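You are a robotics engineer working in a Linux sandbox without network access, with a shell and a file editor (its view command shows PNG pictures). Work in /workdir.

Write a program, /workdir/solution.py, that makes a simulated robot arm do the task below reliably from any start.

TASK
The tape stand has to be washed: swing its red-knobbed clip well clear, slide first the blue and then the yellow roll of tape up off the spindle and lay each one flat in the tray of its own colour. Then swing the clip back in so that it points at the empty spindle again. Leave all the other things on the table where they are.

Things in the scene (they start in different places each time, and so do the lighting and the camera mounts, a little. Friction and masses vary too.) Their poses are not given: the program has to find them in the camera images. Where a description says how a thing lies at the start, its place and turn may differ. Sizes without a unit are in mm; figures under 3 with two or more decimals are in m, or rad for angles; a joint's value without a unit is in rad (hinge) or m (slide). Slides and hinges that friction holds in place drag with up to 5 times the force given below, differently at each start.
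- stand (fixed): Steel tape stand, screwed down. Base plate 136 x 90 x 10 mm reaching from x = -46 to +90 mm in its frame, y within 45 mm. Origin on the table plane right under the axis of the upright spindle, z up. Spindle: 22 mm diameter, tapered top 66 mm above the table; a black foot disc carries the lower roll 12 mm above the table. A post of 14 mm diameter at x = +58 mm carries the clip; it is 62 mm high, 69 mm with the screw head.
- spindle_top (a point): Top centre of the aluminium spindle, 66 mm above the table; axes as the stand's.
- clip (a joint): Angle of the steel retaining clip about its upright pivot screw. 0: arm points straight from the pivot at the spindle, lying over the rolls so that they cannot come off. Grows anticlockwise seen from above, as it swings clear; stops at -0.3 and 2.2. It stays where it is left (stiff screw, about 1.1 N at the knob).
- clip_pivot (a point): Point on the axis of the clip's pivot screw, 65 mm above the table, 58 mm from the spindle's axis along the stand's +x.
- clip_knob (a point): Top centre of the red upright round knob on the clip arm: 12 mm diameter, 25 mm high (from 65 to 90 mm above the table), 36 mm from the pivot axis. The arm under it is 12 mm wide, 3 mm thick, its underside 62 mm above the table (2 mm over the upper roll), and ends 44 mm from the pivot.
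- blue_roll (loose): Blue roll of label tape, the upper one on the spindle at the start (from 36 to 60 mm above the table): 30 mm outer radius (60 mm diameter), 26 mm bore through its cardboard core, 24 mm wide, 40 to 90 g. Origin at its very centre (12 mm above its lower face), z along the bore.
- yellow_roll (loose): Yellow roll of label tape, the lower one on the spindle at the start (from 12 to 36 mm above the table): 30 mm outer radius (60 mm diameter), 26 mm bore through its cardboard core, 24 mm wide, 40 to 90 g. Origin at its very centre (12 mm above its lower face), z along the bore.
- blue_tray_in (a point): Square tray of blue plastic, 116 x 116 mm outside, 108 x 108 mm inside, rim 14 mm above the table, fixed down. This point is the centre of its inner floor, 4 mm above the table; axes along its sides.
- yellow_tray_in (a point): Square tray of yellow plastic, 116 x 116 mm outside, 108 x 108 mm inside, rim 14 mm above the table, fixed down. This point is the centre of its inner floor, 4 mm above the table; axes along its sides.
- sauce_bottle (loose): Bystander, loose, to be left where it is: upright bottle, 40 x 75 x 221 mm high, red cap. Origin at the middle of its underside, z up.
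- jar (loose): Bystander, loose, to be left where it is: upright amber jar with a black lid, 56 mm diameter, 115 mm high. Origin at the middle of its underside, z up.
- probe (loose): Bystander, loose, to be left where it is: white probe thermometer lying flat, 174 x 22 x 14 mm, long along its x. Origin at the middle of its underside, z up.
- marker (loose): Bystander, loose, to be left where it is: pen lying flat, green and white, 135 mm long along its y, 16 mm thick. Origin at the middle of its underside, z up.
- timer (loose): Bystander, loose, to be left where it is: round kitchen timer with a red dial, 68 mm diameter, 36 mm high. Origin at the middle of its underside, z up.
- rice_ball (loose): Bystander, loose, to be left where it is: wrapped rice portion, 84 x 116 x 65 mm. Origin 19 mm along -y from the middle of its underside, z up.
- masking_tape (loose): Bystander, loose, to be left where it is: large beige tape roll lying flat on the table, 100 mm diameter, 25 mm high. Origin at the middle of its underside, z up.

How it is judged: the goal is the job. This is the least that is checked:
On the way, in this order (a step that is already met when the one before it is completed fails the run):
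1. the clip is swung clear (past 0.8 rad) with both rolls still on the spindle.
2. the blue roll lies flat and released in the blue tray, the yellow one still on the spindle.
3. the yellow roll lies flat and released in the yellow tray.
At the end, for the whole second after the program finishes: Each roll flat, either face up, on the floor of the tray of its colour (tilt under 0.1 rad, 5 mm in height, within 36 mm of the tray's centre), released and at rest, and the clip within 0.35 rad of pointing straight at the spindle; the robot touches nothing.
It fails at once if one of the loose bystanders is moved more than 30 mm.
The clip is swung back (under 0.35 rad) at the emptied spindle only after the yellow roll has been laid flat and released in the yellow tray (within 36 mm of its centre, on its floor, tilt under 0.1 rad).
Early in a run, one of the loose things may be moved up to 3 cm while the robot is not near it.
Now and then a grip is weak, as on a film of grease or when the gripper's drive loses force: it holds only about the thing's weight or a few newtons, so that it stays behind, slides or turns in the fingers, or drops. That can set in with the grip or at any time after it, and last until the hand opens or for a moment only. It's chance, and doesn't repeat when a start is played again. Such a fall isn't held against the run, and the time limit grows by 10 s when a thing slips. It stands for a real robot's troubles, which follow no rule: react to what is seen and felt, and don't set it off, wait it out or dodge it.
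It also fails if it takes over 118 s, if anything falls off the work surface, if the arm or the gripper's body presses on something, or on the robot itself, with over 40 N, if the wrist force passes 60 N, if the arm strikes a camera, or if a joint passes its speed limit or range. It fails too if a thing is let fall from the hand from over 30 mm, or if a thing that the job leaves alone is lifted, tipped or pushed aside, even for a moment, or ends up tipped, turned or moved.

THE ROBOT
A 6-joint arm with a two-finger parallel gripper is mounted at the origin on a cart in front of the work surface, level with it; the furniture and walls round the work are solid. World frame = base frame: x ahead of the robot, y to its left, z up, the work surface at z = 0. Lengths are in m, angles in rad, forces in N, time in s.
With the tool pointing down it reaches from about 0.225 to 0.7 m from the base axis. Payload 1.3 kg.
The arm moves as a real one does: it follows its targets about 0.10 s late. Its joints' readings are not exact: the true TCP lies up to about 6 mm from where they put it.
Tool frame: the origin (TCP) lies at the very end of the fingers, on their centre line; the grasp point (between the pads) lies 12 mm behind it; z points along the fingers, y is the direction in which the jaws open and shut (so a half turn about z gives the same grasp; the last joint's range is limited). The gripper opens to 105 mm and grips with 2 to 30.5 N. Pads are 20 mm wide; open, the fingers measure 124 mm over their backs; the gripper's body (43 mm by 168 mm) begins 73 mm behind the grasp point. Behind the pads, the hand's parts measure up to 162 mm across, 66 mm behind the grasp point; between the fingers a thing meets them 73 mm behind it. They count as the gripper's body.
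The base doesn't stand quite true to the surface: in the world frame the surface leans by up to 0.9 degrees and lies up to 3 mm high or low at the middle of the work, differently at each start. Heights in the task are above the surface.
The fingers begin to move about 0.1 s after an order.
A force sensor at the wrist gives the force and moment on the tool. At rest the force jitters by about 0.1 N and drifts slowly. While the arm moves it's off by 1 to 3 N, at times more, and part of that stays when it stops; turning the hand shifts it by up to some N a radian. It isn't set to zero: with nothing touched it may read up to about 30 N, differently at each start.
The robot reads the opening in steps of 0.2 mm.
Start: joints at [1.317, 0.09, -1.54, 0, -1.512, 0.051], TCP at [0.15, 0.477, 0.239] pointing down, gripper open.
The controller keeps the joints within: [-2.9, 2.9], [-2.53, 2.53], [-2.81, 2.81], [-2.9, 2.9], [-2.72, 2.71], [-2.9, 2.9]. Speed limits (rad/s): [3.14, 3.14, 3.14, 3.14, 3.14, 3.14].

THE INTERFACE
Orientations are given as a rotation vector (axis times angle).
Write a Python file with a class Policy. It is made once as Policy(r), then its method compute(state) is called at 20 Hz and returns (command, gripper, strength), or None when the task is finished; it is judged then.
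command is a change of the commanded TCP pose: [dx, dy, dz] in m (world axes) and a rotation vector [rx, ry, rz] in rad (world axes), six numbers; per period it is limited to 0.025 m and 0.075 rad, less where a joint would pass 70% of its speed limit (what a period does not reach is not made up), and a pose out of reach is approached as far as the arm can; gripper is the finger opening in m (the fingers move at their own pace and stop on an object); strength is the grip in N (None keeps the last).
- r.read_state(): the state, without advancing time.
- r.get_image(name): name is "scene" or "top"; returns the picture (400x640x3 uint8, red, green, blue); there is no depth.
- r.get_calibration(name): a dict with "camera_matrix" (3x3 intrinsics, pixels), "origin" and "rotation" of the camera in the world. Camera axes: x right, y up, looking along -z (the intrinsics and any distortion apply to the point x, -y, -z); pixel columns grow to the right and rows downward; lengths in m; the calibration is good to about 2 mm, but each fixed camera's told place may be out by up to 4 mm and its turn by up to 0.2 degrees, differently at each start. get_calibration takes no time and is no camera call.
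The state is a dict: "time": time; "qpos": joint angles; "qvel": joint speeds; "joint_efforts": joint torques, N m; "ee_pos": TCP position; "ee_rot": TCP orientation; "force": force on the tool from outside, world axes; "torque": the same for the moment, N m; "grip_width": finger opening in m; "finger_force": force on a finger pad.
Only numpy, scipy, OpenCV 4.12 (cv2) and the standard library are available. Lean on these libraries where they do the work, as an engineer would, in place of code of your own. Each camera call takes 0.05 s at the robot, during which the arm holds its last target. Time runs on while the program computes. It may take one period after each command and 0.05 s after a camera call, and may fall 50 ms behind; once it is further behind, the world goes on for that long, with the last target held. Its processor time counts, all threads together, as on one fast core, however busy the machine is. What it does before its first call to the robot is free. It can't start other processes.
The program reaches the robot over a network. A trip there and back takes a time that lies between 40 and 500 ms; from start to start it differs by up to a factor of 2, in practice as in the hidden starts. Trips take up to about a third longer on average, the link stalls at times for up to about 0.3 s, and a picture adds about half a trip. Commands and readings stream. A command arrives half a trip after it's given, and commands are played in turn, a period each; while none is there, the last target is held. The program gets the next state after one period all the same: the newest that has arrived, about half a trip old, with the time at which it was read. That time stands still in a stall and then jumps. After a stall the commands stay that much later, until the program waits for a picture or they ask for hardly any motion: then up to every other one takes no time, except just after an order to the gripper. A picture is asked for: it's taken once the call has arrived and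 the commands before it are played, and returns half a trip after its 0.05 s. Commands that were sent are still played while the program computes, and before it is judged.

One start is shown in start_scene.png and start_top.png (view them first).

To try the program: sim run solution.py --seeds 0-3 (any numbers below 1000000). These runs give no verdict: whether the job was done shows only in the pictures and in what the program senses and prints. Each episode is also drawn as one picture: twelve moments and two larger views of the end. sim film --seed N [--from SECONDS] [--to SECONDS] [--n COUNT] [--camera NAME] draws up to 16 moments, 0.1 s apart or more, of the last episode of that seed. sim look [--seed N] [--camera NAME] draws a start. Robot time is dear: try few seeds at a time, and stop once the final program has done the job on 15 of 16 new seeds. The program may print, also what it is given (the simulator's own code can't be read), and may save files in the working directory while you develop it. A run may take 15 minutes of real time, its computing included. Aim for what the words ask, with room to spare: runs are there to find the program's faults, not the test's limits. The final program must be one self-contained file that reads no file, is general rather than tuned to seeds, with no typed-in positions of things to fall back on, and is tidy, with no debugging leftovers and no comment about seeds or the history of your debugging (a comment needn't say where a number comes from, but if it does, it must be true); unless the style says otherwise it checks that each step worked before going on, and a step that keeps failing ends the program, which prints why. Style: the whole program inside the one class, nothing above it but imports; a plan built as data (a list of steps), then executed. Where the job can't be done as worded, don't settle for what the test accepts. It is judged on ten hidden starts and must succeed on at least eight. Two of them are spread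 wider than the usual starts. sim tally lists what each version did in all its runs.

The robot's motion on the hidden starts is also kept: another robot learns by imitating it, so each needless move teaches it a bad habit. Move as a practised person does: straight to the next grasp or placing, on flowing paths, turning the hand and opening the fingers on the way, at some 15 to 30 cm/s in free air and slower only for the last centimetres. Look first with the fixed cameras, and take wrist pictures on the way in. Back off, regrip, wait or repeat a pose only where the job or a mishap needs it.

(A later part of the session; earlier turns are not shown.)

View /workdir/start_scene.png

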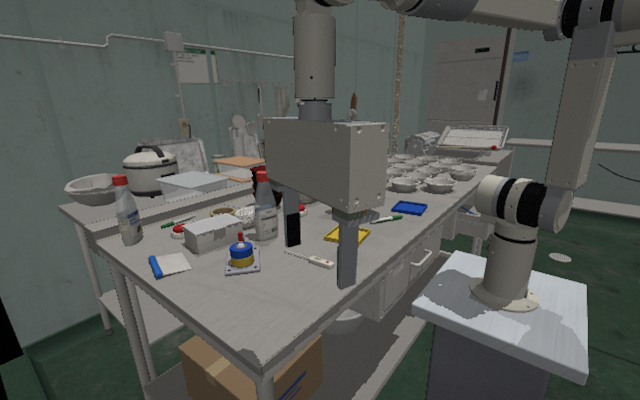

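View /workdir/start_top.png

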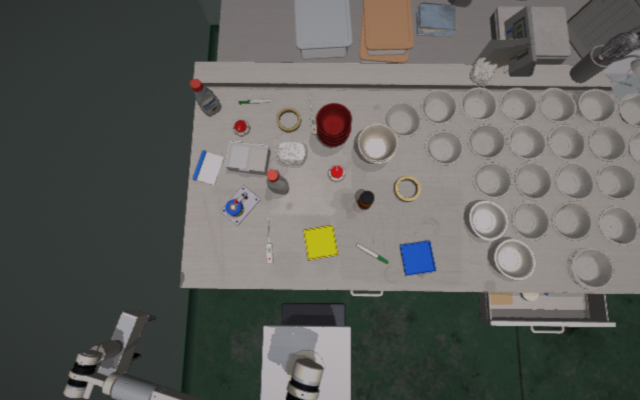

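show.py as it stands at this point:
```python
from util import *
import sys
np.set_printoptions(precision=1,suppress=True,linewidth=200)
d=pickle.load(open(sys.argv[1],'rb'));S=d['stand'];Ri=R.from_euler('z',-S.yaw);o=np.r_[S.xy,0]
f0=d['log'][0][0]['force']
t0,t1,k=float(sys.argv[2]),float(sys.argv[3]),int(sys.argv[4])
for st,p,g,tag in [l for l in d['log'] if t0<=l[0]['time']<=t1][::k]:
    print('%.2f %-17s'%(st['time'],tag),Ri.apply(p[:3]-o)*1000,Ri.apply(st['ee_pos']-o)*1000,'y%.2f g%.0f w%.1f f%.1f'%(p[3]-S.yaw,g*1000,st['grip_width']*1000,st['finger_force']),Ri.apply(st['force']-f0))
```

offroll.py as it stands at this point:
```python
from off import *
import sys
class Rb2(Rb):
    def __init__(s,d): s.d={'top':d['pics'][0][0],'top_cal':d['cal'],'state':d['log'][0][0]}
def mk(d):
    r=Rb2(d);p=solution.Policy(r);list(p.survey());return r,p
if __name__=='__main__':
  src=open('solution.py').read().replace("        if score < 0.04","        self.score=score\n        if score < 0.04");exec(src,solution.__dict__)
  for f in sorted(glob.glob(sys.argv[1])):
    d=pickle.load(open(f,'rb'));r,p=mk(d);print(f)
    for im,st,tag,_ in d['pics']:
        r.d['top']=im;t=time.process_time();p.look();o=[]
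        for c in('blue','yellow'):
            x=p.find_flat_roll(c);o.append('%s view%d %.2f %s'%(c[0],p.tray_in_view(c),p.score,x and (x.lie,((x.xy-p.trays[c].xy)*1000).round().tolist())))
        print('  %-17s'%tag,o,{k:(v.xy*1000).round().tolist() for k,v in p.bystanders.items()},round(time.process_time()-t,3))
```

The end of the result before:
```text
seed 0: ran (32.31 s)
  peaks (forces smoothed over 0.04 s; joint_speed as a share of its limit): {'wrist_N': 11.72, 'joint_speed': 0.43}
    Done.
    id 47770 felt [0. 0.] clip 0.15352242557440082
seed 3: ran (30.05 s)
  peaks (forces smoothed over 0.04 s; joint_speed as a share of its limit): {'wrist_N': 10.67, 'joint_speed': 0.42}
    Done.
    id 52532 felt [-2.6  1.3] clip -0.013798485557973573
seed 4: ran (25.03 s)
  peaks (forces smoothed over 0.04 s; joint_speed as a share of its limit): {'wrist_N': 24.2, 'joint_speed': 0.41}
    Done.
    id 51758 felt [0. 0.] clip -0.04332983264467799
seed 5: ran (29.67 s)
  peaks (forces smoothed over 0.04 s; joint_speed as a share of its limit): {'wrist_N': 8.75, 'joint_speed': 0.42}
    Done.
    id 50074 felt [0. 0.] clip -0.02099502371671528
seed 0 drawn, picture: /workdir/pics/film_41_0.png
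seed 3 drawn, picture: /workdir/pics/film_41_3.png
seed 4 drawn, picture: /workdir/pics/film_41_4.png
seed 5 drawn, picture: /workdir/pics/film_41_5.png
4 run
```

```bash
cd /workdir; python3 show.py logs/b_47770.pkl 0 40 2 | grep -E "swing|check clip" | head -60;  python3 show.py logs/b_51758.pkl 0 40 2 | awk 'NR>30' | grep -vE "1(20|19)\.[0-9 ]\] \[" | head -150; python3 offroll.py 'logs/b_*' | grep "check clip"
```

View /workdir/pics/film_41_4.png

```text
5.51 swing clip clear  [22.3  4.8 70. ] [22.3  5.4 71.9] y0.16 g13 w11.8 f7.0 [ 3.8 -0.9  0.7]
5.61 swing clip clear  [22.2  3.7 70. ] [22.3  5.4 71.9] y0.18 g13 w11.8 f7.0 [ 3.7 -0.6  0.8]
5.71 swing clip clear  [22.  1. 70.] [22.3  5.4 71.9] y0.23 g13 w11.8 f7.0 [ 3.8 -0.7  0.7]
5.81 swing clip clear  [22.3 -3.9 70. ] [22.3  5.4 71.9] y0.32 g13 w11.5 f18.0 [ 3.5 -0.5  0.6]
5.88 swing clip clear  [ 23.6 -10.2  70. ] [22.2  5.2 71.7] y0.44 g13 w12.2 f0.1 [ 4.6 -1.   0.4]
6.00 swing clip clear  [ 26.1 -16.5  70. ] [22.4  5.  71.5] y0.56 g13 w12.7 f2.2 [4.1 4.1 4. ]
6.10 swing clip clear  [ 29.8 -22.2  70. ] [22.4  3.8 71.2] y0.69 g13 w12.9 f3.4 [0.9 6.1 7.8]
6.20 swing clip clear  [ 34.5 -27.1  70. ] [22.3 -0.6 70.3] y0.81 g13 w12.9 f4.0 [-1.5  5.8  8.1]
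6.32 swing clip clear  [ 40.  -31.1  70. ] [22.9 -8.2 70.2] y0.93 g13 w12.9 f3.7 [-2.1  4.1  7.7]
6.40 swing clip clear  [ 46.1 -33.9  70. ] [ 24.4 -14.   70.2] y1.05 g13 w12.9 f3.4 [-1.7  4.3  4.8]
6.51 swing clip clear  [ 51.8 -35.4  70. ] [ 27.9 -20.9  70.1] y1.16 g13 w12.9 f3.5 [-4.4  1.9  6.1]
6.59 swing clip clear  [ 55.7 -35.9  70. ] [ 31.7 -25.5  69.9] y1.23 g13 w12.9 f3.4 [-4.4  1.6  5.6]
6.72 swing clip clear  [ 57.6 -36.   70. ] [ 38.8 -31.   69.4] y1.27 g13 w12.9 f3.2 [-4.2  0.7  6. ]
6.81 swing clip clear  [ 58.3 -36.   70. ] [ 44.4 -33.8  69.2] y1.28 g13 w12.9 f3.1 [-3.9  0.1  5.1]
6.89 swing clip clear  [ 58.3 -36.   70. ] [ 48.9 -35.2  69.1] y1.28 g13 w12.9 f3.0 [-4.  -0.3  6.1]
7.00 swing clip clear  [ 58.3 -36.   70. ] [ 52.7 -36.   69.1] y1.28 g44 w12.9 f2.8 [-4.3 -0.3  5. ]
7.11 swing clip clear  [ 58.3 -36.   70. ] [ 54.4 -36.2  69.1] y1.28 g44 w12.9 f2.8 [-4.4 -0.4  5.1]
27.18 swing clip back   [ 55.3 -35.9  70. ] [ 55.  -35.1  71.6] y1.20 g13 w11.8 f7.0 [-0.6  0.8  2. ]
27.28 swing clip back   [ 54.1 -35.8  70. ] [ 55.  -35.1  71.6] y1.18 g13 w11.8 f7.0 [-0.8  0.8  2.1]
27.37 swing clip back   [ 51.3 -35.3  70. ] [ 55.  -35.1  71.6] y1.13 g13 w11.8 f7.0 [-0.5  0.9  2. ]
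27.49 swing clip back   [ 46.4 -34.   70. ] [ 55.  -35.1  71.6] y1.04 g13 w11.5 f18.0 [-0.8  1.   2.3]
27.58 swing clip back   [ 40.3 -31.2  70. ] [ 55.1 -35.1  71.1] y0.92 g13 w12.4 f0.2 [2.  1.  0.7]
27.68 swing clip back   [ 34.4 -27.1  70. ] [ 54.3 -35.3  68.9] y0.80 g13 w12.7 f1.7 [ 6.1 -0.   2.4]
27.77 swing clip back   [ 29.6 -21.9  70. ] [ 52.8 -35.4  68.9] y0.68 g13 w12.9 f2.1 [7.7 1.9 1.5]
27.87 swing clip back   [ 25.8 -15.9  70. ] [ 48.7 -35.2  68.9] y0.55 g13 w12.9 f2.4 [8.9 0.  1.6]
27.98 swing clip back   [23.3 -9.3 70. ] [ 41.8 -33.5  69. ] y0.43 g13 w12.9 f2.7 [ 8.7 -1.9  1.5]
28.09 swing clip back   [22.2 -3.5 70. ] [ 35.6 -30.6  69.1] y0.33 g13 w12.9 f3.2 [ 7.9 -4.   2.2]
28.19 swing clip back   [22.   0.5 70. ] [ 30.6 -27.1  69.2] y0.26 g13 w12.9 f3.6 [ 5.8 -7.9  3.7]
28.28 swing clip back   [22.1  2.3 70. ] [ 26.8 -23.2  69.2] y0.23 g13 w12.9 f4.1 [  2.3 -10.7   5.5]
28.38 swing clip back   [22.1  2.9 70. ] [ 23.7 -17.8  68.8] y0.22 g13 w12.9 f4.0 [  1.6 -10.2   5.2]
28.42 swing clip back   [22.1  2.9 70. ] [ 23.  -15.7  68.5] y0.22 g13 w12.9 f3.9 [  0.5 -11.    5.5]
28.42 swing clip back   [22.1  2.9 70. ] [ 23.  -15.7  68.5] y0.22 g13 w12.9 f3.9 [  0.5 -11.    5.5]
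28.65 swing clip back   [22.1  2.9 70. ] [20.9 -6.3 68. ] y0.22 g13 w12.9 f3.2 [ 0.1 -8.1  2.1]
28.77 swing clip back   [22.1  2.9 70. ] [20.8 -5.6 68. ] y0.22 g13 w12.9 f3.1 [-0.9 -8.7  2.3]
28.86 swing clip back   [22.1  2.9 70. ] [20.8 -5.6 68. ] y0.22 g44 w12.9 f3.2 [-0.9 -8.6  2.2]
28.98 swing clip back   [22.1  2.9 70. ] [20.7 -5.2 68. ] y0.22 g44 w12.9 f3.1 [-0.5 -8.6  2.2]
29.08 check clip        [22.1  2.9 71.5] [20.7 -5.1 68. ] y0.22 g44 w12.9 f3.1 [-0.7 -8.7  2.4]
29.19 check clip        [22.1  2.9 79.5] [20.8 -4.7 68. ] y0.22 g44 w13.8 f1.3 [ 3.3 -5.   0.3]
29.26 check clip        [22.   2.9 92.7] [20.9 -1.7 68. ] y0.22 g44 w23.7 f0.0 [ 4.  -1.2 -0. ]
29.38 check clip        [ 18.6   2.2 103.3] [20.3  1.1 68. ] y0.22 g44 w41.6 f0.0 [ 4.  -1.3 -0.1]
29.48 check clip        [  6.4  -0.2 112. ] [20.   2.3 69.6] y0.22 g44 w43.8 f0.0 [ 4.2 -0.9 -0.7]
29.57 check clip        [-15.3  -4.4 118.7] [19.8  2.8 77.4] y0.22 g44 w44.1 f0.0 [ 3.6 -1.4 -1.1]
29.68 check clip        [-42.1  -9.6 122.8] [20.8  3.2 93.5] y0.22 g44 w44.1 f0.0 [ 4.1 -1.  -0.4]
29.78 check clip        [-69.5 -15.  124.9] [ 18.1   2.8 107.4] y0.22 g44 w44.1 f0.0 [ 4.  -0.5  0.9]
29.87 check clip        [-96.9 -20.3 126.4] [  7.6   0.8 115.7] y0.22 g44 w44.1 f0.0 [ 4.7 -1.   0. ]
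29.98 check clip        [-123.6  -25.5  127.8] [-18.1  -4.2 123. ] y0.22 g44 w44.1 f0.0 [ 4.5 -0.  -0.2]
30.08 check clip        [-144.8  -29.7  128.9] [-45.   -9.4 126.9] y0.22 g44 w44.1 f0.0 [ 4.4 -0.8  0.2]
30.15 check clip        [-158.2  -32.3  129.7] [-63.3 -13.  128.5] y0.22 g44 w44.1 f0.0 [ 3.9 -1.9  0.3]
30.15 check clip        [-163.8  -33.4  130. ] [-63.3 -13.  128.5] y0.22 g44 w44.1 f0.0 [ 3.9 -1.9  0.3]
30.38 check clip        [-164.4  -33.5  130. ] [-125.2  -25.   132.1] y0.22 g44 w44.1 f0.0 [ 2.4 -0.8 -0.4]
30.46 check clip        [-164.4  -33.5  130. ] [-132.9  -26.5  133.1] y0.22 g44 w44.1 f0.0 [ 4.1 -1.2  0.1]
3.30 grip closed clip  [23.4 -9.8 70. ] [ 20.4 -10.  102.9] y0.83 g44 w44.1 f0.0 [0.2 1.4 0.7]
3.40 grip closed clip  [23.4 -9.8 70. ] [24.3 -9.1 92.9] y0.83 g0 w44.1 f0.0 [0.1 1.7 0.4]
3.93 grip closed clip  [23.4 -9.8 70. ] [23.4 -9.5 70.8] y0.83 g0 w11.8 f7.0 [-3.5  1.4  2.6]
3.97 swing clip clear  [ 23.6 -10.6  70. ] [23.4 -9.5 70.8] y0.83 g13 w11.8 f7.0 [-4.2  1.7  3. ]
3.97 swing clip clear  [ 24.7 -13.7  70. ] [23.4 -9.5 70.8] y0.87 g13 w11.8 f7.0 [-4.2  1.7  3. ]
4.22 swing clip clear  [ 28.  -19.6  70. ] [23.4 -9.5 70.8] y0.93 g13 w11.8 f7.0 [-4.   1.7  2.9]
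4.35 swing clip clear  [ 34.7 -27.1  70. ] [23.4 -9.5 70.8] y1.03 g13 w11.5 f17.9 [-4.1  1.6  2.9]
4.42 swing clip clear  [ 43.9 -32.9  70. ] [23.4 -9.5 70.8] y1.14 g13 w11.5 f18.0 [-3.7  2.   3.3]
4.53 swing clip clear  [ 51.8 -35.4  70. ] [23.6 -9.8 70.6] y1.22 g13 w12.7 f1.1 [-1.7  3.6  2.1]
4.65 swing clip clear  [ 56.5 -36.   70. ] [ 24.7 -13.2  69.6] y1.26 g13 w12.9 f1.9 [-3.5  4.   4.1]
4.74 swing clip clear  [ 58.2 -36.   70. ] [ 27.4 -18.9  68.7] y1.28 g13 w12.9 f2.6 [-6.2  2.4  5.1]
4.85 swing clip clear  [ 58.3 -36.   70. ] [ 33.6 -27.6  68.3] y1.28 g13 w12.9 f2.1 [-4.9  2.2  5.1]
4.95 swing clip clear  [ 58.3 -36.   70. ] [ 41.7 -33.8  67.7] y1.28 g13 w12.9 f1.9 [-5.5  0.2  3.3]
5.04 swing clip clear  [ 58.3 -36.   70. ] [ 48.3 -36.6  67.1] y1.28 g13 w12.9 f1.7 [-4.3 -0.2  2.3]
5.14 swing clip clear  [ 58.3 -36.   70. ] [ 52.8 -37.6  66.6] y1.28 g44 w12.9 f1.5 [-4.1  0.1  1.9]
5.24 swing clip clear  [ 58.3 -36.   70. ] [ 54.7 -37.8  66.5] y1.28 g44 w12.9 f1.4 [-3.7 -0.9  0.2]
5.33 grip blue         [ 58.3 -36.   71.5] [ 55.3 -37.7  66.6] y1.28 g44 w12.9 f1.4 [-3.4 -0.7 -1.3]
5.43 grip blue         [ 58.3 -36.   79.5] [ 56.  -37.3  67.3] y1.28 g44 w12.9 f1.4 [-4.2  0.3 -2.4]
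5.55 grip blue         [ 58.3 -36.   92.4] [ 58.7 -35.8  70.1] y1.28 g44 w26.9 f0.0 [-0.4  0.7  0.2]
5.64 grip blue         [ 57.5 -35.5 102. ] [ 59.3 -35.6  70.7] y1.29 g44 w41.1 f0.0 [-0.6  0.9 -0.2]
5.75 grip blue         [ 54.4 -33.6 109.6] [ 58.8 -36.   71.4] y1.35 g86 w43.6 f0.0 [-0.5  0.9 -0.6]
5.85 grip blue         [ 48.8 -30.1 115.2] [ 57.8 -36.6  78.4] y1.44 g86 w44.1 f0.0 [-0.8  0.2 -0.8]
5.93 grip blue         [ 41.8 -25.8 118.3] [ 58.4 -36.2  89.7] y1.56 g86 w44.1 f0.0 [-0.5  0.3 -0.3]
6.22 grip blue         [ 20.4 -12.6 118.7] [ 52.4 -31.4 116.1] y1.92 g86 w63.3 f0.0 [-0.  1. -0.]
6.34 grip blue         [ 13.3  -8.2 115.3] [ 45.9 -25.6 122. ] y2.04 g86 w83.2 f0.0 [-0.5  0.1 -0.3]
6.44 grip blue         [  6.7  -4.2 108.2] [ 38.6 -21.1 123.4] y2.15 g86 w85.7 f0.0 [-0.   0.3 -0.5]
6.53 grip blue         [ 2.3 -1.4 97.7] [ 31.8 -17.2 123.5] y2.23 g86 w85.9 f0.0 [ 0.6  0.5 -0.5]
6.64 grip blue         [ 0.4 -0.2 84.9] [ 23.8 -12.5 122.3] y2.26 g86 w86.1 f0.0 [ 0.4 -0.   0.2]
6.73 grip blue         [ 0.  -0.  69.4] [ 17.4  -8.3 119.3] y2.27 g86 w86.1 f0.0 [-0.4  0.9  0.3]
6.83 grip blue         [ 0. -0. 56.] [ 11.1  -4.2 112.7] y2.27 g86 w86.1 f0.0 [ 0.6  0.6 -0.2]
6.92 grip blue         [ 0.  -0.  46.9] [  7.   -1.2 105.4] y2.27 g86 w86.1 f0.0 [0.4 0.7 0.6]
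7.00 grip blue         [ 0.  -0.  41.9] [ 5.5  0.5 98.2] y2.27 g86 w86.1 f0.0 [0.8 0.1 0.7]
7.15 grip blue         [ 0. -0. 41.] [ 3.7  1.  74.9] y2.27 g86 w86.1 f0.0 [ 1.  -0.4 -0.3]
7.25 grip blue         [ 0. -0. 41.] [ 2.8  0.5 60.2] y2.27 g45 w86.1 f0.0 [ 0.7  0.2 -0.4]
7.75 grip blue         [ 0. -0. 41.] [ 0.5  0.4 42.1] y2.27 g45 w58.8 f18.0 [0.8 0.1 0.3]
7.84 lay blue          [ 0.  -0.  41.3] [ 0.5  0.4 42.1] y2.27 g45 w58.8 f18.0 [0.8 0.1 0.5]
7.92 lay blue          [ 0.  -0.  45.5] [ 0.5  0.4 42. ] y2.27 g45 w58.8 f18.0 [1.1 0.2 0.9]
8.07 lay blue          [ 0. -0. 56.] [ 0.5  0.4 42. ] y2.27 g45 w58.8 f18.0 [1.  0.2 0.9]
8.16 lay blue          [ 0. -0. 68.] [ 0.5  0.4 42. ] y2.27 g45 w58.8 f18.0 [1.2 0.6 1.3]
8.26 lay blue          [ 0. -0. 80.] [ 0.5  0.4 42. ] y2.27 g45 w58.8 f18.0 [1.2 0.7 1.3]
8.35 lay blue          [-0.1 -0.  91.8] [-0.3  0.  42.1] y2.27 g45 w58.8 f18.0 [ 3.6  4.7 -1.2]
8.42 lay blue          [ -2.8  -0.4 101.4] [-0.8  0.2 44.5] y2.27 g45 w58.8 f18.0 [ 7.4  6.9 -4.7]
8.55 lay blue          [-14.4  -1.5 109.2] [-0.7  0.4 59. ] y2.27 g45 w58.8 f18.0 [ 6.3  5.9 -3.7]
8.65 lay blue          [-35.6  -1.9 115.1] [-2.7 -1.3 70.3] y2.27 g45 w58.8 f18.0 [ 0.6  0.2 -0.9]
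8.76 lay blue          [-62.4   1.3 118.6] [-3.6 -2.1 82.6] y2.27 g45 w58.8 f18.0 [ 0.7  0.4 -1.3]
9.05 lay blue          [-132.6   42.6  116.4] [-26.9  -0.5 114.7] y2.27 g45 w58.8 f18.0 [ 0.7 -0.4  0.1]
9.16 lay blue          [-147.2   62.9  107.6] [-54.4   1.8 119.2] y2.27 g45 w58.8 f18.0 [ 0.7 -0.5 -0.2]
9.25 lay blue          [-156.5   80.6   93.3] [-79.    8.  121.1] y2.27 g45 w58.8 f18.0 [ 1.2 -0.6 -1.1]
9.37 lay blue          [-161.9   93.4   74.1] [-107.9   22.8  121.6] y2.27 g45 w58.8 f18.0 [ 0.8  0.  -0.2]
9.45 lay blue          [-164.4  100.2   51.5] [-125.3   37.3  120.8] y2.27 g45 w58.8 f18.0 [0.8 0.2 0.3]
9.55 lay blue          [-165.   101.7   33.2] [-142.5   56.1  114.2] y2.27 g45 w58.8 f18.0 [0.7 0.5 0.6]
9.62 lay blue          [-165.   101.8   22.8] [-150.5   68.8  106.5] y2.27 g45 w58.8 f18.0 [ 0.7 -0.1 -0.2]
9.77 lay blue          [-165.   101.8   18.6] [-161.2   91.3   81. ] y2.27 g45 w58.8 f18.0 [0.2 0.3 0.2]
9.85 lay blue          [-165.   101.8   15.8] [-163.7   98.7   63.2] y2.27 g45 w58.8 f18.0 [ 0.4 -0.8 -0.8]
9.96 lay blue          [-165.   101.8   13. ] [-164.1  103.6   43.3] y2.27 g45 w59.0 f4.0 [ 0.9 -0.6 -1. ]
10.04 lay blue          [-165.   101.8   10.2] [-164.3  103.7   31.9] y2.27 g45 w59.0 f4.0 [ 0.1 -0.5 -1.7]
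10.16 lay blue          [-165.   101.8    7.4] [-164.6  103.1   22.9] y2.27 g45 w59.0 f4.0 [ 0.4 -0.1 -0.8]
10.26 lay blue          [-165.   101.8    4.6] [-164.5  103.    19. ] y2.27 g45 w59.0 f4.0 [ 0.6 -0.1 -0.6]
10.36 lay blue          [-165.   101.8    1.8] [-164.6  102.7   15.5] y2.27 g45 w59.0 f4.0 [ 0.8  0.1 -1.2]
10.45 lay blue          [-165.   101.8   -1. ] [-164.8  102.4   12.4] y2.27 g45 w59.0 f4.0 [ 0.4  0.1 -0.7]
10.55 lay blue          [-165.   101.8   -2.1] [-164.7  102.4   10.2] y2.27 g76 w59.0 f4.1 [-1.2 -1.9  9. ]
10.66 lay blue          [-165.   101.8   -2.1] [-164.2  103.4    8.5] y2.27 g76 w58.8 f4.0 [-0.9 -1.9  8.3]
10.77 grip yellow       [-165.   101.8   -1.8] [-163.8  104.1    6.1] y2.27 g76 w58.8 f4.1 [-1. -2.  8.]
10.87 grip yellow       [-165.   101.8    2.4] [-163.7  104.4    4.9] y2.27 g76 w58.8 f11.6 [-3.9 -5.8 23.7]
10.97 grip yellow       [-165.   101.8   14.4] [-163.1  104.9    5. ] y2.27 g76 w60.6 f10.5 [ 0.9 -3.2 21.2]
11.07 grip yellow       [-165.   101.7   34.1] [-159.7  108.3    5.7] y2.27 g76 w71.6 f7.2 [11.5  5.7 12.2]
11.15 grip yellow       [-165.1   98.6   56.2] [-159.5  109.     5.9] y2.27 g86 w75.3 f2.2 [5.6 3.2 7.8]
11.25 grip yellow       [-165.5   88.3   75.4] [-160.7  107.7    5.8] y2.27 g86 w75.9 f1.3 [5.4 6.3 3.9]
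11.34 grip yellow       [-165.6   69.6   92.4] [-164.5  101.5    7.7] y2.27 g86 w75.9 f0.0 [-0.  -0.1 -0.9]
11.44 grip yellow       [-163.9   45.1  105.4] [-166.6   97.6   20.2] y2.27 g86 w75.9 f0.0 [ 0.2  0.2 -0.8]
11.56 grip yellow       [-158.9   19.1  113.9] [-167.4   95.7   44.5] y2.27 g86 w76.8 f0.0 [ 0.2  0.4 -0.1]
11.66 grip yellow       [-149.1   -4.6  118.6] [-167.    90.2   66.7] y2.27 g86 w84.7 f0.0 [0.8 1.7 0.1]
11.96 grip yellow       [-93.5 -33.6 118.6] [-160.8   26.4  109.6] y2.27 g86 w86.1 f0.0 [ 0.6 -0.1  1.2]
12.06 grip yellow       [-66.7 -29.3 115.5] [-152.2    2.2  115.4] y2.27 g86 w86.1 f0.0 [-0.2 -0.6  0.2]
12.16 grip yellow       [-40.9 -20.4 109.9] [-139.3  -16.2  117.9] y2.27 g86 w86.1 f0.0 [-0.1 -0.2  0.8]
12.27 grip yellow       [-18.8 -10.2 101.5] [-121.9  -29.7  118. ] y2.27 g86 w86.1 f0.0 [-0.   0.1 -0.4]
12.35 grip yellow       [-5.3 -3.  91. ] [-104.2  -33.9  117.8] y2.27 g86 w86.1 f0.0 [ 0.8 -0.2  0.8]
12.46 grip yellow       [-0.4 -0.2 79.4] [-76.2 -31.2 115.7] y2.27 g86 w86.1 f0.0 [ 0.8 -0.4  0.2]
12.56 grip yellow       [-0.   0.  63.3] [-50.  -23.4 111. ] y2.27 g86 w86.1 f0.0 [ 0.6 -0.5 -0.1]
12.66 grip yellow       [-0.   0.  44.8] [-26.9 -13.4 103.2] y2.27 g86 w86.1 f0.0 [1.1 0.4 0.4]
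12.75 grip yellow       [-0.   0.  31.5] [-12.1  -5.9  93.7] y2.27 g86 w86.1 f0.0 [ 0.5 -0.   0.6]
12.87 grip yellow       [-0.   0.  22.6] [-3.8 -1.3 79.9] y2.27 g86 w86.1 f0.0 [0.7 0.6 0.1]
12.95 grip yellow       [-0.   0.  17.9] [-0.7  0.9 69.5] y2.27 g86 w86.1 f0.0 [ 0.9 -0.1  0.7]
13.04 grip yellow       [-0.  0. 17.] [ 0.2  1.6 54.4] y2.27 g86 w86.1 f0.0 [1.1 0.3 0.3]
13.17 grip yellow       [-0.  0. 17.] [-0.5  1.  35.2] y2.27 g45 w86.1 f0.0 [ 0.8  0.1 -0.5]
13.69 grip yellow       [-0.  0. 17.] [ 0.3  0.3 17.8] y2.27 g45 w60.3 f18.0 [0.4 0.4 0.6]
13.78 lay yellow        [-0.   0.  17.3] [ 0.3  0.3 17.8] y2.27 g45 w60.3 f18.0 [0.2 0.4 0.6]
13.90 lay yellow        [-0.   0.  21.6] [ 0.3  0.3 17.8] y2.27 g45 w60.3 f18.0 [0.5 0.2 0.7]
14.00 lay yellow        [-0.  0. 32.] [ 0.3  0.3 17.8] y2.27 g45 w60.3 f18.0 [0.4 0.2 0.7]
14.10 lay yellow        [-0.  0. 44.] [ 0.3  0.3 17.8] y2.27 g45 w60.3 f18.0 [0.4 0.1 0.6]
14.20 lay yellow        [-0.  0. 56.] [ 0.2  0.2 17.8] y2.27 g45 w60.3 f18.0 [1.1 0.2 0.4]
14.30 lay yellow        [-0.  0. 68.] [-0.6 -0.8 19.2] y2.27 g45 w60.6 f18.0 [ 7.7  3.4 -4. ]
14.39 lay yellow        [-0.  0. 80.] [-0.4 -0.8 27.8] y2.27 g45 w60.3 f18.0 [ 6.3  3.5 -2.4]
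14.47 lay yellow        [ 0.  -0.1 91.9] [-0.3 -0.7 36.4] y2.27 g45 w60.3 f18.0 [ 6.9  3.4 -1.9]
14.60 lay yellow        [  0.1  -2.9 102. ] [-0.1 -0.6 50.9] y2.27 g45 w60.3 f18.0 [ 6.5  3.8 -2.6]
14.70 lay yellow        [  0.6 -14.4 110. ] [-0.  -0.5 62.9] y2.27 g45 w60.3 f18.0 [ 5.2  4.3 -2.7]
14.80 lay yellow        [  2.3 -35.5 115.8] [-2.5 -2.6 73.6] y2.27 g45 w60.3 f18.0 [ 0.8 -0.5 -0.4]
14.88 lay yellow        [  5.9 -62.4 118.9] [-2.3 -2.4 84.3] y2.27 g45 w60.3 f18.0 [ 0.9  0.6 -1.3]
15.70 lay yellow        [ 101.7 -261.2  117.9] [  38.8 -166.7  122.6] y2.27 g45 w60.3 f18.0 [ 0.2 -0.5 -0.2]
15.76 lay yellow        [ 119.9 -280.   110.7] [  45.5 -181.5  123. ] y2.27 g45 w60.3 f18.0 [ 0.5 -0.1 -0.6]
15.90 lay yellow        [ 134.8 -294.    97.8] [  65.8 -215.4  123.7] y2.27 g45 w60.3 f18.0 [ 0.7 -0.6 -0.1]
15.98 lay yellow        [ 145.5 -303.3   79.6] [  79.4 -234.4  123.9] y2.27 g45 w60.3 f18.0 [ 0.5 -0.7 -0.8]
16.09 lay yellow        [ 151.6 -308.4   56.7] [  98.8 -257.6  122.5] y2.27 g45 w60.3 f18.0 [ 0.6 -0.5 -0.9]
16.18 lay yellow        [ 153.4 -309.8   36.7] [ 115.2 -275.4  117.4] y2.27 g45 w60.3 f18.0 [-0.2 -0.3  0.1]
16.30 lay yellow        [ 153.5 -309.9   24.4] [ 130.7 -290.9  106.1] y2.27 g45 w60.3 f18.0 [ 0.5 -0.6 -0.1]
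16.39 lay yellow        [ 153.5 -309.9   19.3] [ 141.6 -300.    92.4] y2.27 g45 w60.3 f18.0 [0.8 0.  0.3]
16.48 lay yellow        [ 153.5 -309.9   16.4] [ 149.2 -306.4   73.3] y2.27 g45 w60.3 f18.0 [ 0.3 -0.5  0.8]
16.56 lay yellow        [ 153.5 -309.9   13.6] [ 152.8 -309.2   56.8] y2.27 g45 w60.3 f18.0 [ 1.  -1.3 -0.8]
16.69 lay yellow        [ 153.5 -309.9   10.8] [ 155.7 -310.2   35.5] y2.27 g45 w61.0 f4.0 [ 1.3 -0.  -0.6]
16.78 lay yellow        [ 153.5 -309.9    8. ] [ 155.  -310.2   26.1] y2.27 g45 w61.0 f4.0 [ 0.8 -0.3 -0.5]
16.88 lay yellow        [ 153.5 -309.9    5.2] [ 154.6 -310.2   20.9] y2.27 g45 w61.0 f4.0 [ 0.2  0.1 -0.4]
16.97 lay yellow        [ 153.5 -309.9    2.4] [ 154.6 -310.2   17.9] y2.27 g45 w61.0 f4.0 [ 0.4 -0.1  0. ]
17.10 lay yellow        [ 153.5 -309.9   -0.4] [ 154.1 -310.3   13.2] y2.27 g45 w61.0 f4.0 [ 0.6 -0.1 -0.4]
17.19 lay yellow        [ 153.5 -309.9   -1.6] [ 154.  -310.3   10.6] y2.27 g76 w61.0 f4.0 [-1.8 -0.4  6.9]
17.30 lay yellow        [ 153.5 -309.9   -1.6] [ 155.  -310.3    9.6] y2.27 g76 w61.0 f4.1 [-2.6 -0.5  9.2]
17.37 grip open clip    [ 153.5 -309.9   -1.4] [ 155.5 -310.3    8.4] y2.27 g76 w61.0 f4.1 [-2.4 -0.8  9.3]
17.49 grip open clip    [ 153.5 -309.9    2.9] [ 156.3 -310.4    5.6] y2.27 g76 w61.0 f4.1 [-1.7 -0.8  9.2]
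17.59 grip open clip    [ 153.5 -309.9   14.9] [ 156.3 -310.3    5.4] y2.27 g76 w61.2 f9.9 [-5.9  0.7 19.7]
17.65 grip open clip    [ 153.4 -309.8   34.8] [ 158.6 -308.5    5.7] y2.27 g76 w67.1 f7.5 [ 4.1  9.7 15.2]
17.80 grip open clip    [ 151.7 -308.3   59.5] [ 160.8 -307.     6.1] y2.26 g44 w75.3 f4.1 [7.3 7.2 8.8]
17.88 grip open clip    [ 146.1 -303.2   80.6] [ 160.2 -307.4    6. ] y2.24 g44 w75.7 f4.1 [6.2 3.1 7.6]
17.98 grip open clip    [ 136.6 -294.    97.2] [ 153.6 -308.5    7. ] y2.19 g44 w75.9 f0.0 [ 0.4  0.2 -1.3]
18.10 grip open clip    [ 123.7 -280.2  109.5] [ 148.7 -309.2   21.5] y2.13 g44 w75.9 f0.0 [ 0.7 -0.4 -0.6]
18.19 grip open clip    [ 109.9 -263.7  116.6] [ 147.9 -309.2   42.2] y2.06 g44 w75.9 f0.0 [ 0.9 -0.3 -0.5]
19.09 grip open clip    [ 51.2 -79.7 117. ] [  63.1 -177.1  117.6] y1.35 g44 w44.1 f0.0 [ 0.3  0.4 -0.1]
19.20 grip open clip    [ 52.5 -58.9 113. ] [  55.9 -154.8  117.7] y1.28 g44 w44.1 f0.0 [-0.2 -0.5 -0.2]
19.30 grip open clip    [ 54.3 -44.  106.7] [  52.1 -133.4  118.4] y1.23 g44 w44.1 f0.0 [ 0.7 -0.1  0.1]
19.37 grip open clip    [ 55.3 -37.   98.7] [  50.8 -118.7  118.5] y1.20 g44 w44.1 f0.0 [-0.5 -0.2  0.5]
19.50 grip open clip    [ 55.5 -35.9  88.5] [ 50.  -89.3 116.9] y1.20 g44 w44.1 f0.0 [-0.4 -0.2  0.2]
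19.56 grip open clip    [ 55.5 -35.9  78.4] [ 50.3 -76.7 115.3] y1.20 g44 w44.1 f0.0 [-0.4  0.4  0.3]
19.67 grip open clip    [ 55.5 -35.9  71.9] [ 51.7 -56.2 110.2] y1.20 g44 w44.1 f0.0 [-0.3  1.   1. ]
19.80 grip open clip    [ 55.5 -35.9  70. ] [ 53.5 -41.5 100.4] y1.20 g44 w44.1 f0.0 [-1.   1.   0.2]
19.89 grip open clip    [ 55.5 -35.9  70. ] [ 54.9 -37.9  92.7] y1.20 g0 w44.1 f0.0 [-0.4  0.9  0.4]
20.43 grip open clip    [ 55.5 -35.9  70. ] [ 55.7 -35.9  70.6] y1.20 g0 w11.8 f6.7 [-0.5  0.8 -0.1]
20.53 swing clip back   [ 54.6 -35.8  70. ] [ 55.7 -35.9  70.6] y1.19 g13 w11.8 f7.0 [-0.1  0.6  0.2]
20.64 swing clip back   [ 51.  -35.2  70. ] [ 55.7 -35.9  70.6] y1.16 g13 w11.8 f7.0 [-0.2  0.8  0.3]
20.74 swing clip back   [ 43.8 -32.9  70. ] [ 55.7 -35.9  70.6] y1.10 g13 w11.8 f7.0 [-0.3  0.6  0.3]
20.84 swing clip back   [ 34.5 -26.9  70. ] [ 55.7 -35.9  70.6] y1.00 g13 w11.5 f18.0 [0.4 0.5 0.7]
20.94 swing clip back   [ 26.5 -16.9  70. ] [ 55.4 -35.8  70.1] y0.89 g13 w12.4 f1.1 [ 1.3 -0.4  2.5]
21.02 swing clip back   [22.9 -7.2 70. ] [ 53.8 -35.7  69.3] y0.81 g13 w12.7 f1.7 [ 2.1 -1.4  3.7]
21.15 swing clip back   [22.  -0.5 70. ] [ 46.  -34.4  68.7] y0.75 g13 w12.9 f2.1 [ 2.2 -3.8  4.5]
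21.24 swing clip back   [22.1  2.3 70. ] [ 37.1 -30.2  67.9] y0.72 g13 w12.9 f2.0 [ 0.8 -4.1  3.3]
21.35 swing clip back   [22.1  2.9 70. ] [ 27.6 -20.8  67. ] y0.72 g13 w12.9 f1.7 [ 0.1 -3.   1.3]
21.44 swing clip back   [22.1  2.9 70. ] [ 22.2 -12.6  67. ] y0.72 g13 w12.9 f1.7 [ 1.  -1.9 -0.1]
21.55 swing clip back   [22.1  2.9 70. ] [20.  -5.1 66.9] y0.72 g44 w12.9 f1.3 [-1.3 -2.4  0.5]
21.63 swing clip back   [22.1  2.9 70. ] [19.8 -2.  66.8] y0.72 g44 w12.9 f1.2 [-0.9 -2.1  0.1]
21.74 check clip        [22.1  2.9 70.3] [20.1 -0.1 67.1] y0.72 g44 w12.9 f1.2 [-0.9 -1.8 -1.5]
21.85 check clip        [22.1  2.9 74.5] [20.8  0.9 68. ] y0.72 g44 w12.9 f1.3 [-0.8 -1.9 -2. ]
21.95 check clip        [22.1  2.9 86.1] [21.5  2.4 69.3] y0.72 g44 w15.4 f0.0 [-1.3  1.2  0.7]
22.02 check clip        [21.3  2.3 98.4] [22.1  3.8 70.6] y0.72 g44 w28.5 f0.0 [-0.9  1.9  0.4]
  check clip        ["b view1 0.48 ('laid', [7.0, 7.0])", "y view1 0.19 ('laid', [8.0, 6.0])"] {'bottle': [608.0, 179.0], 'jar': [630.0, -182.0]} 0.041
  check clip        ["b view1 0.41 ('laid', [4.0, -1.0])", "y view1 0.15 ('laid', [7.0, 3.0])"] {'bottle': [651.0, 187.0], 'jar': [632.0, -195.0]} 0.041
  check clip        ["b view1 0.39 ('laid', [2.0, 1.0])", "y view1 0.23 ('laid', [-1.0, -3.0])"] {'bottle': [604.0, 171.0], 'jar': [611.0, -168.0]} 0.036
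  check clip        ["b view1 0.37 ('laid', [4.0, -4.0])", "y view1 0.12 ('laid', [7.0, -3.0])"] {'bottle': [578.0, 166.0], 'jar': [650.0, -159.0]} 0.04
```

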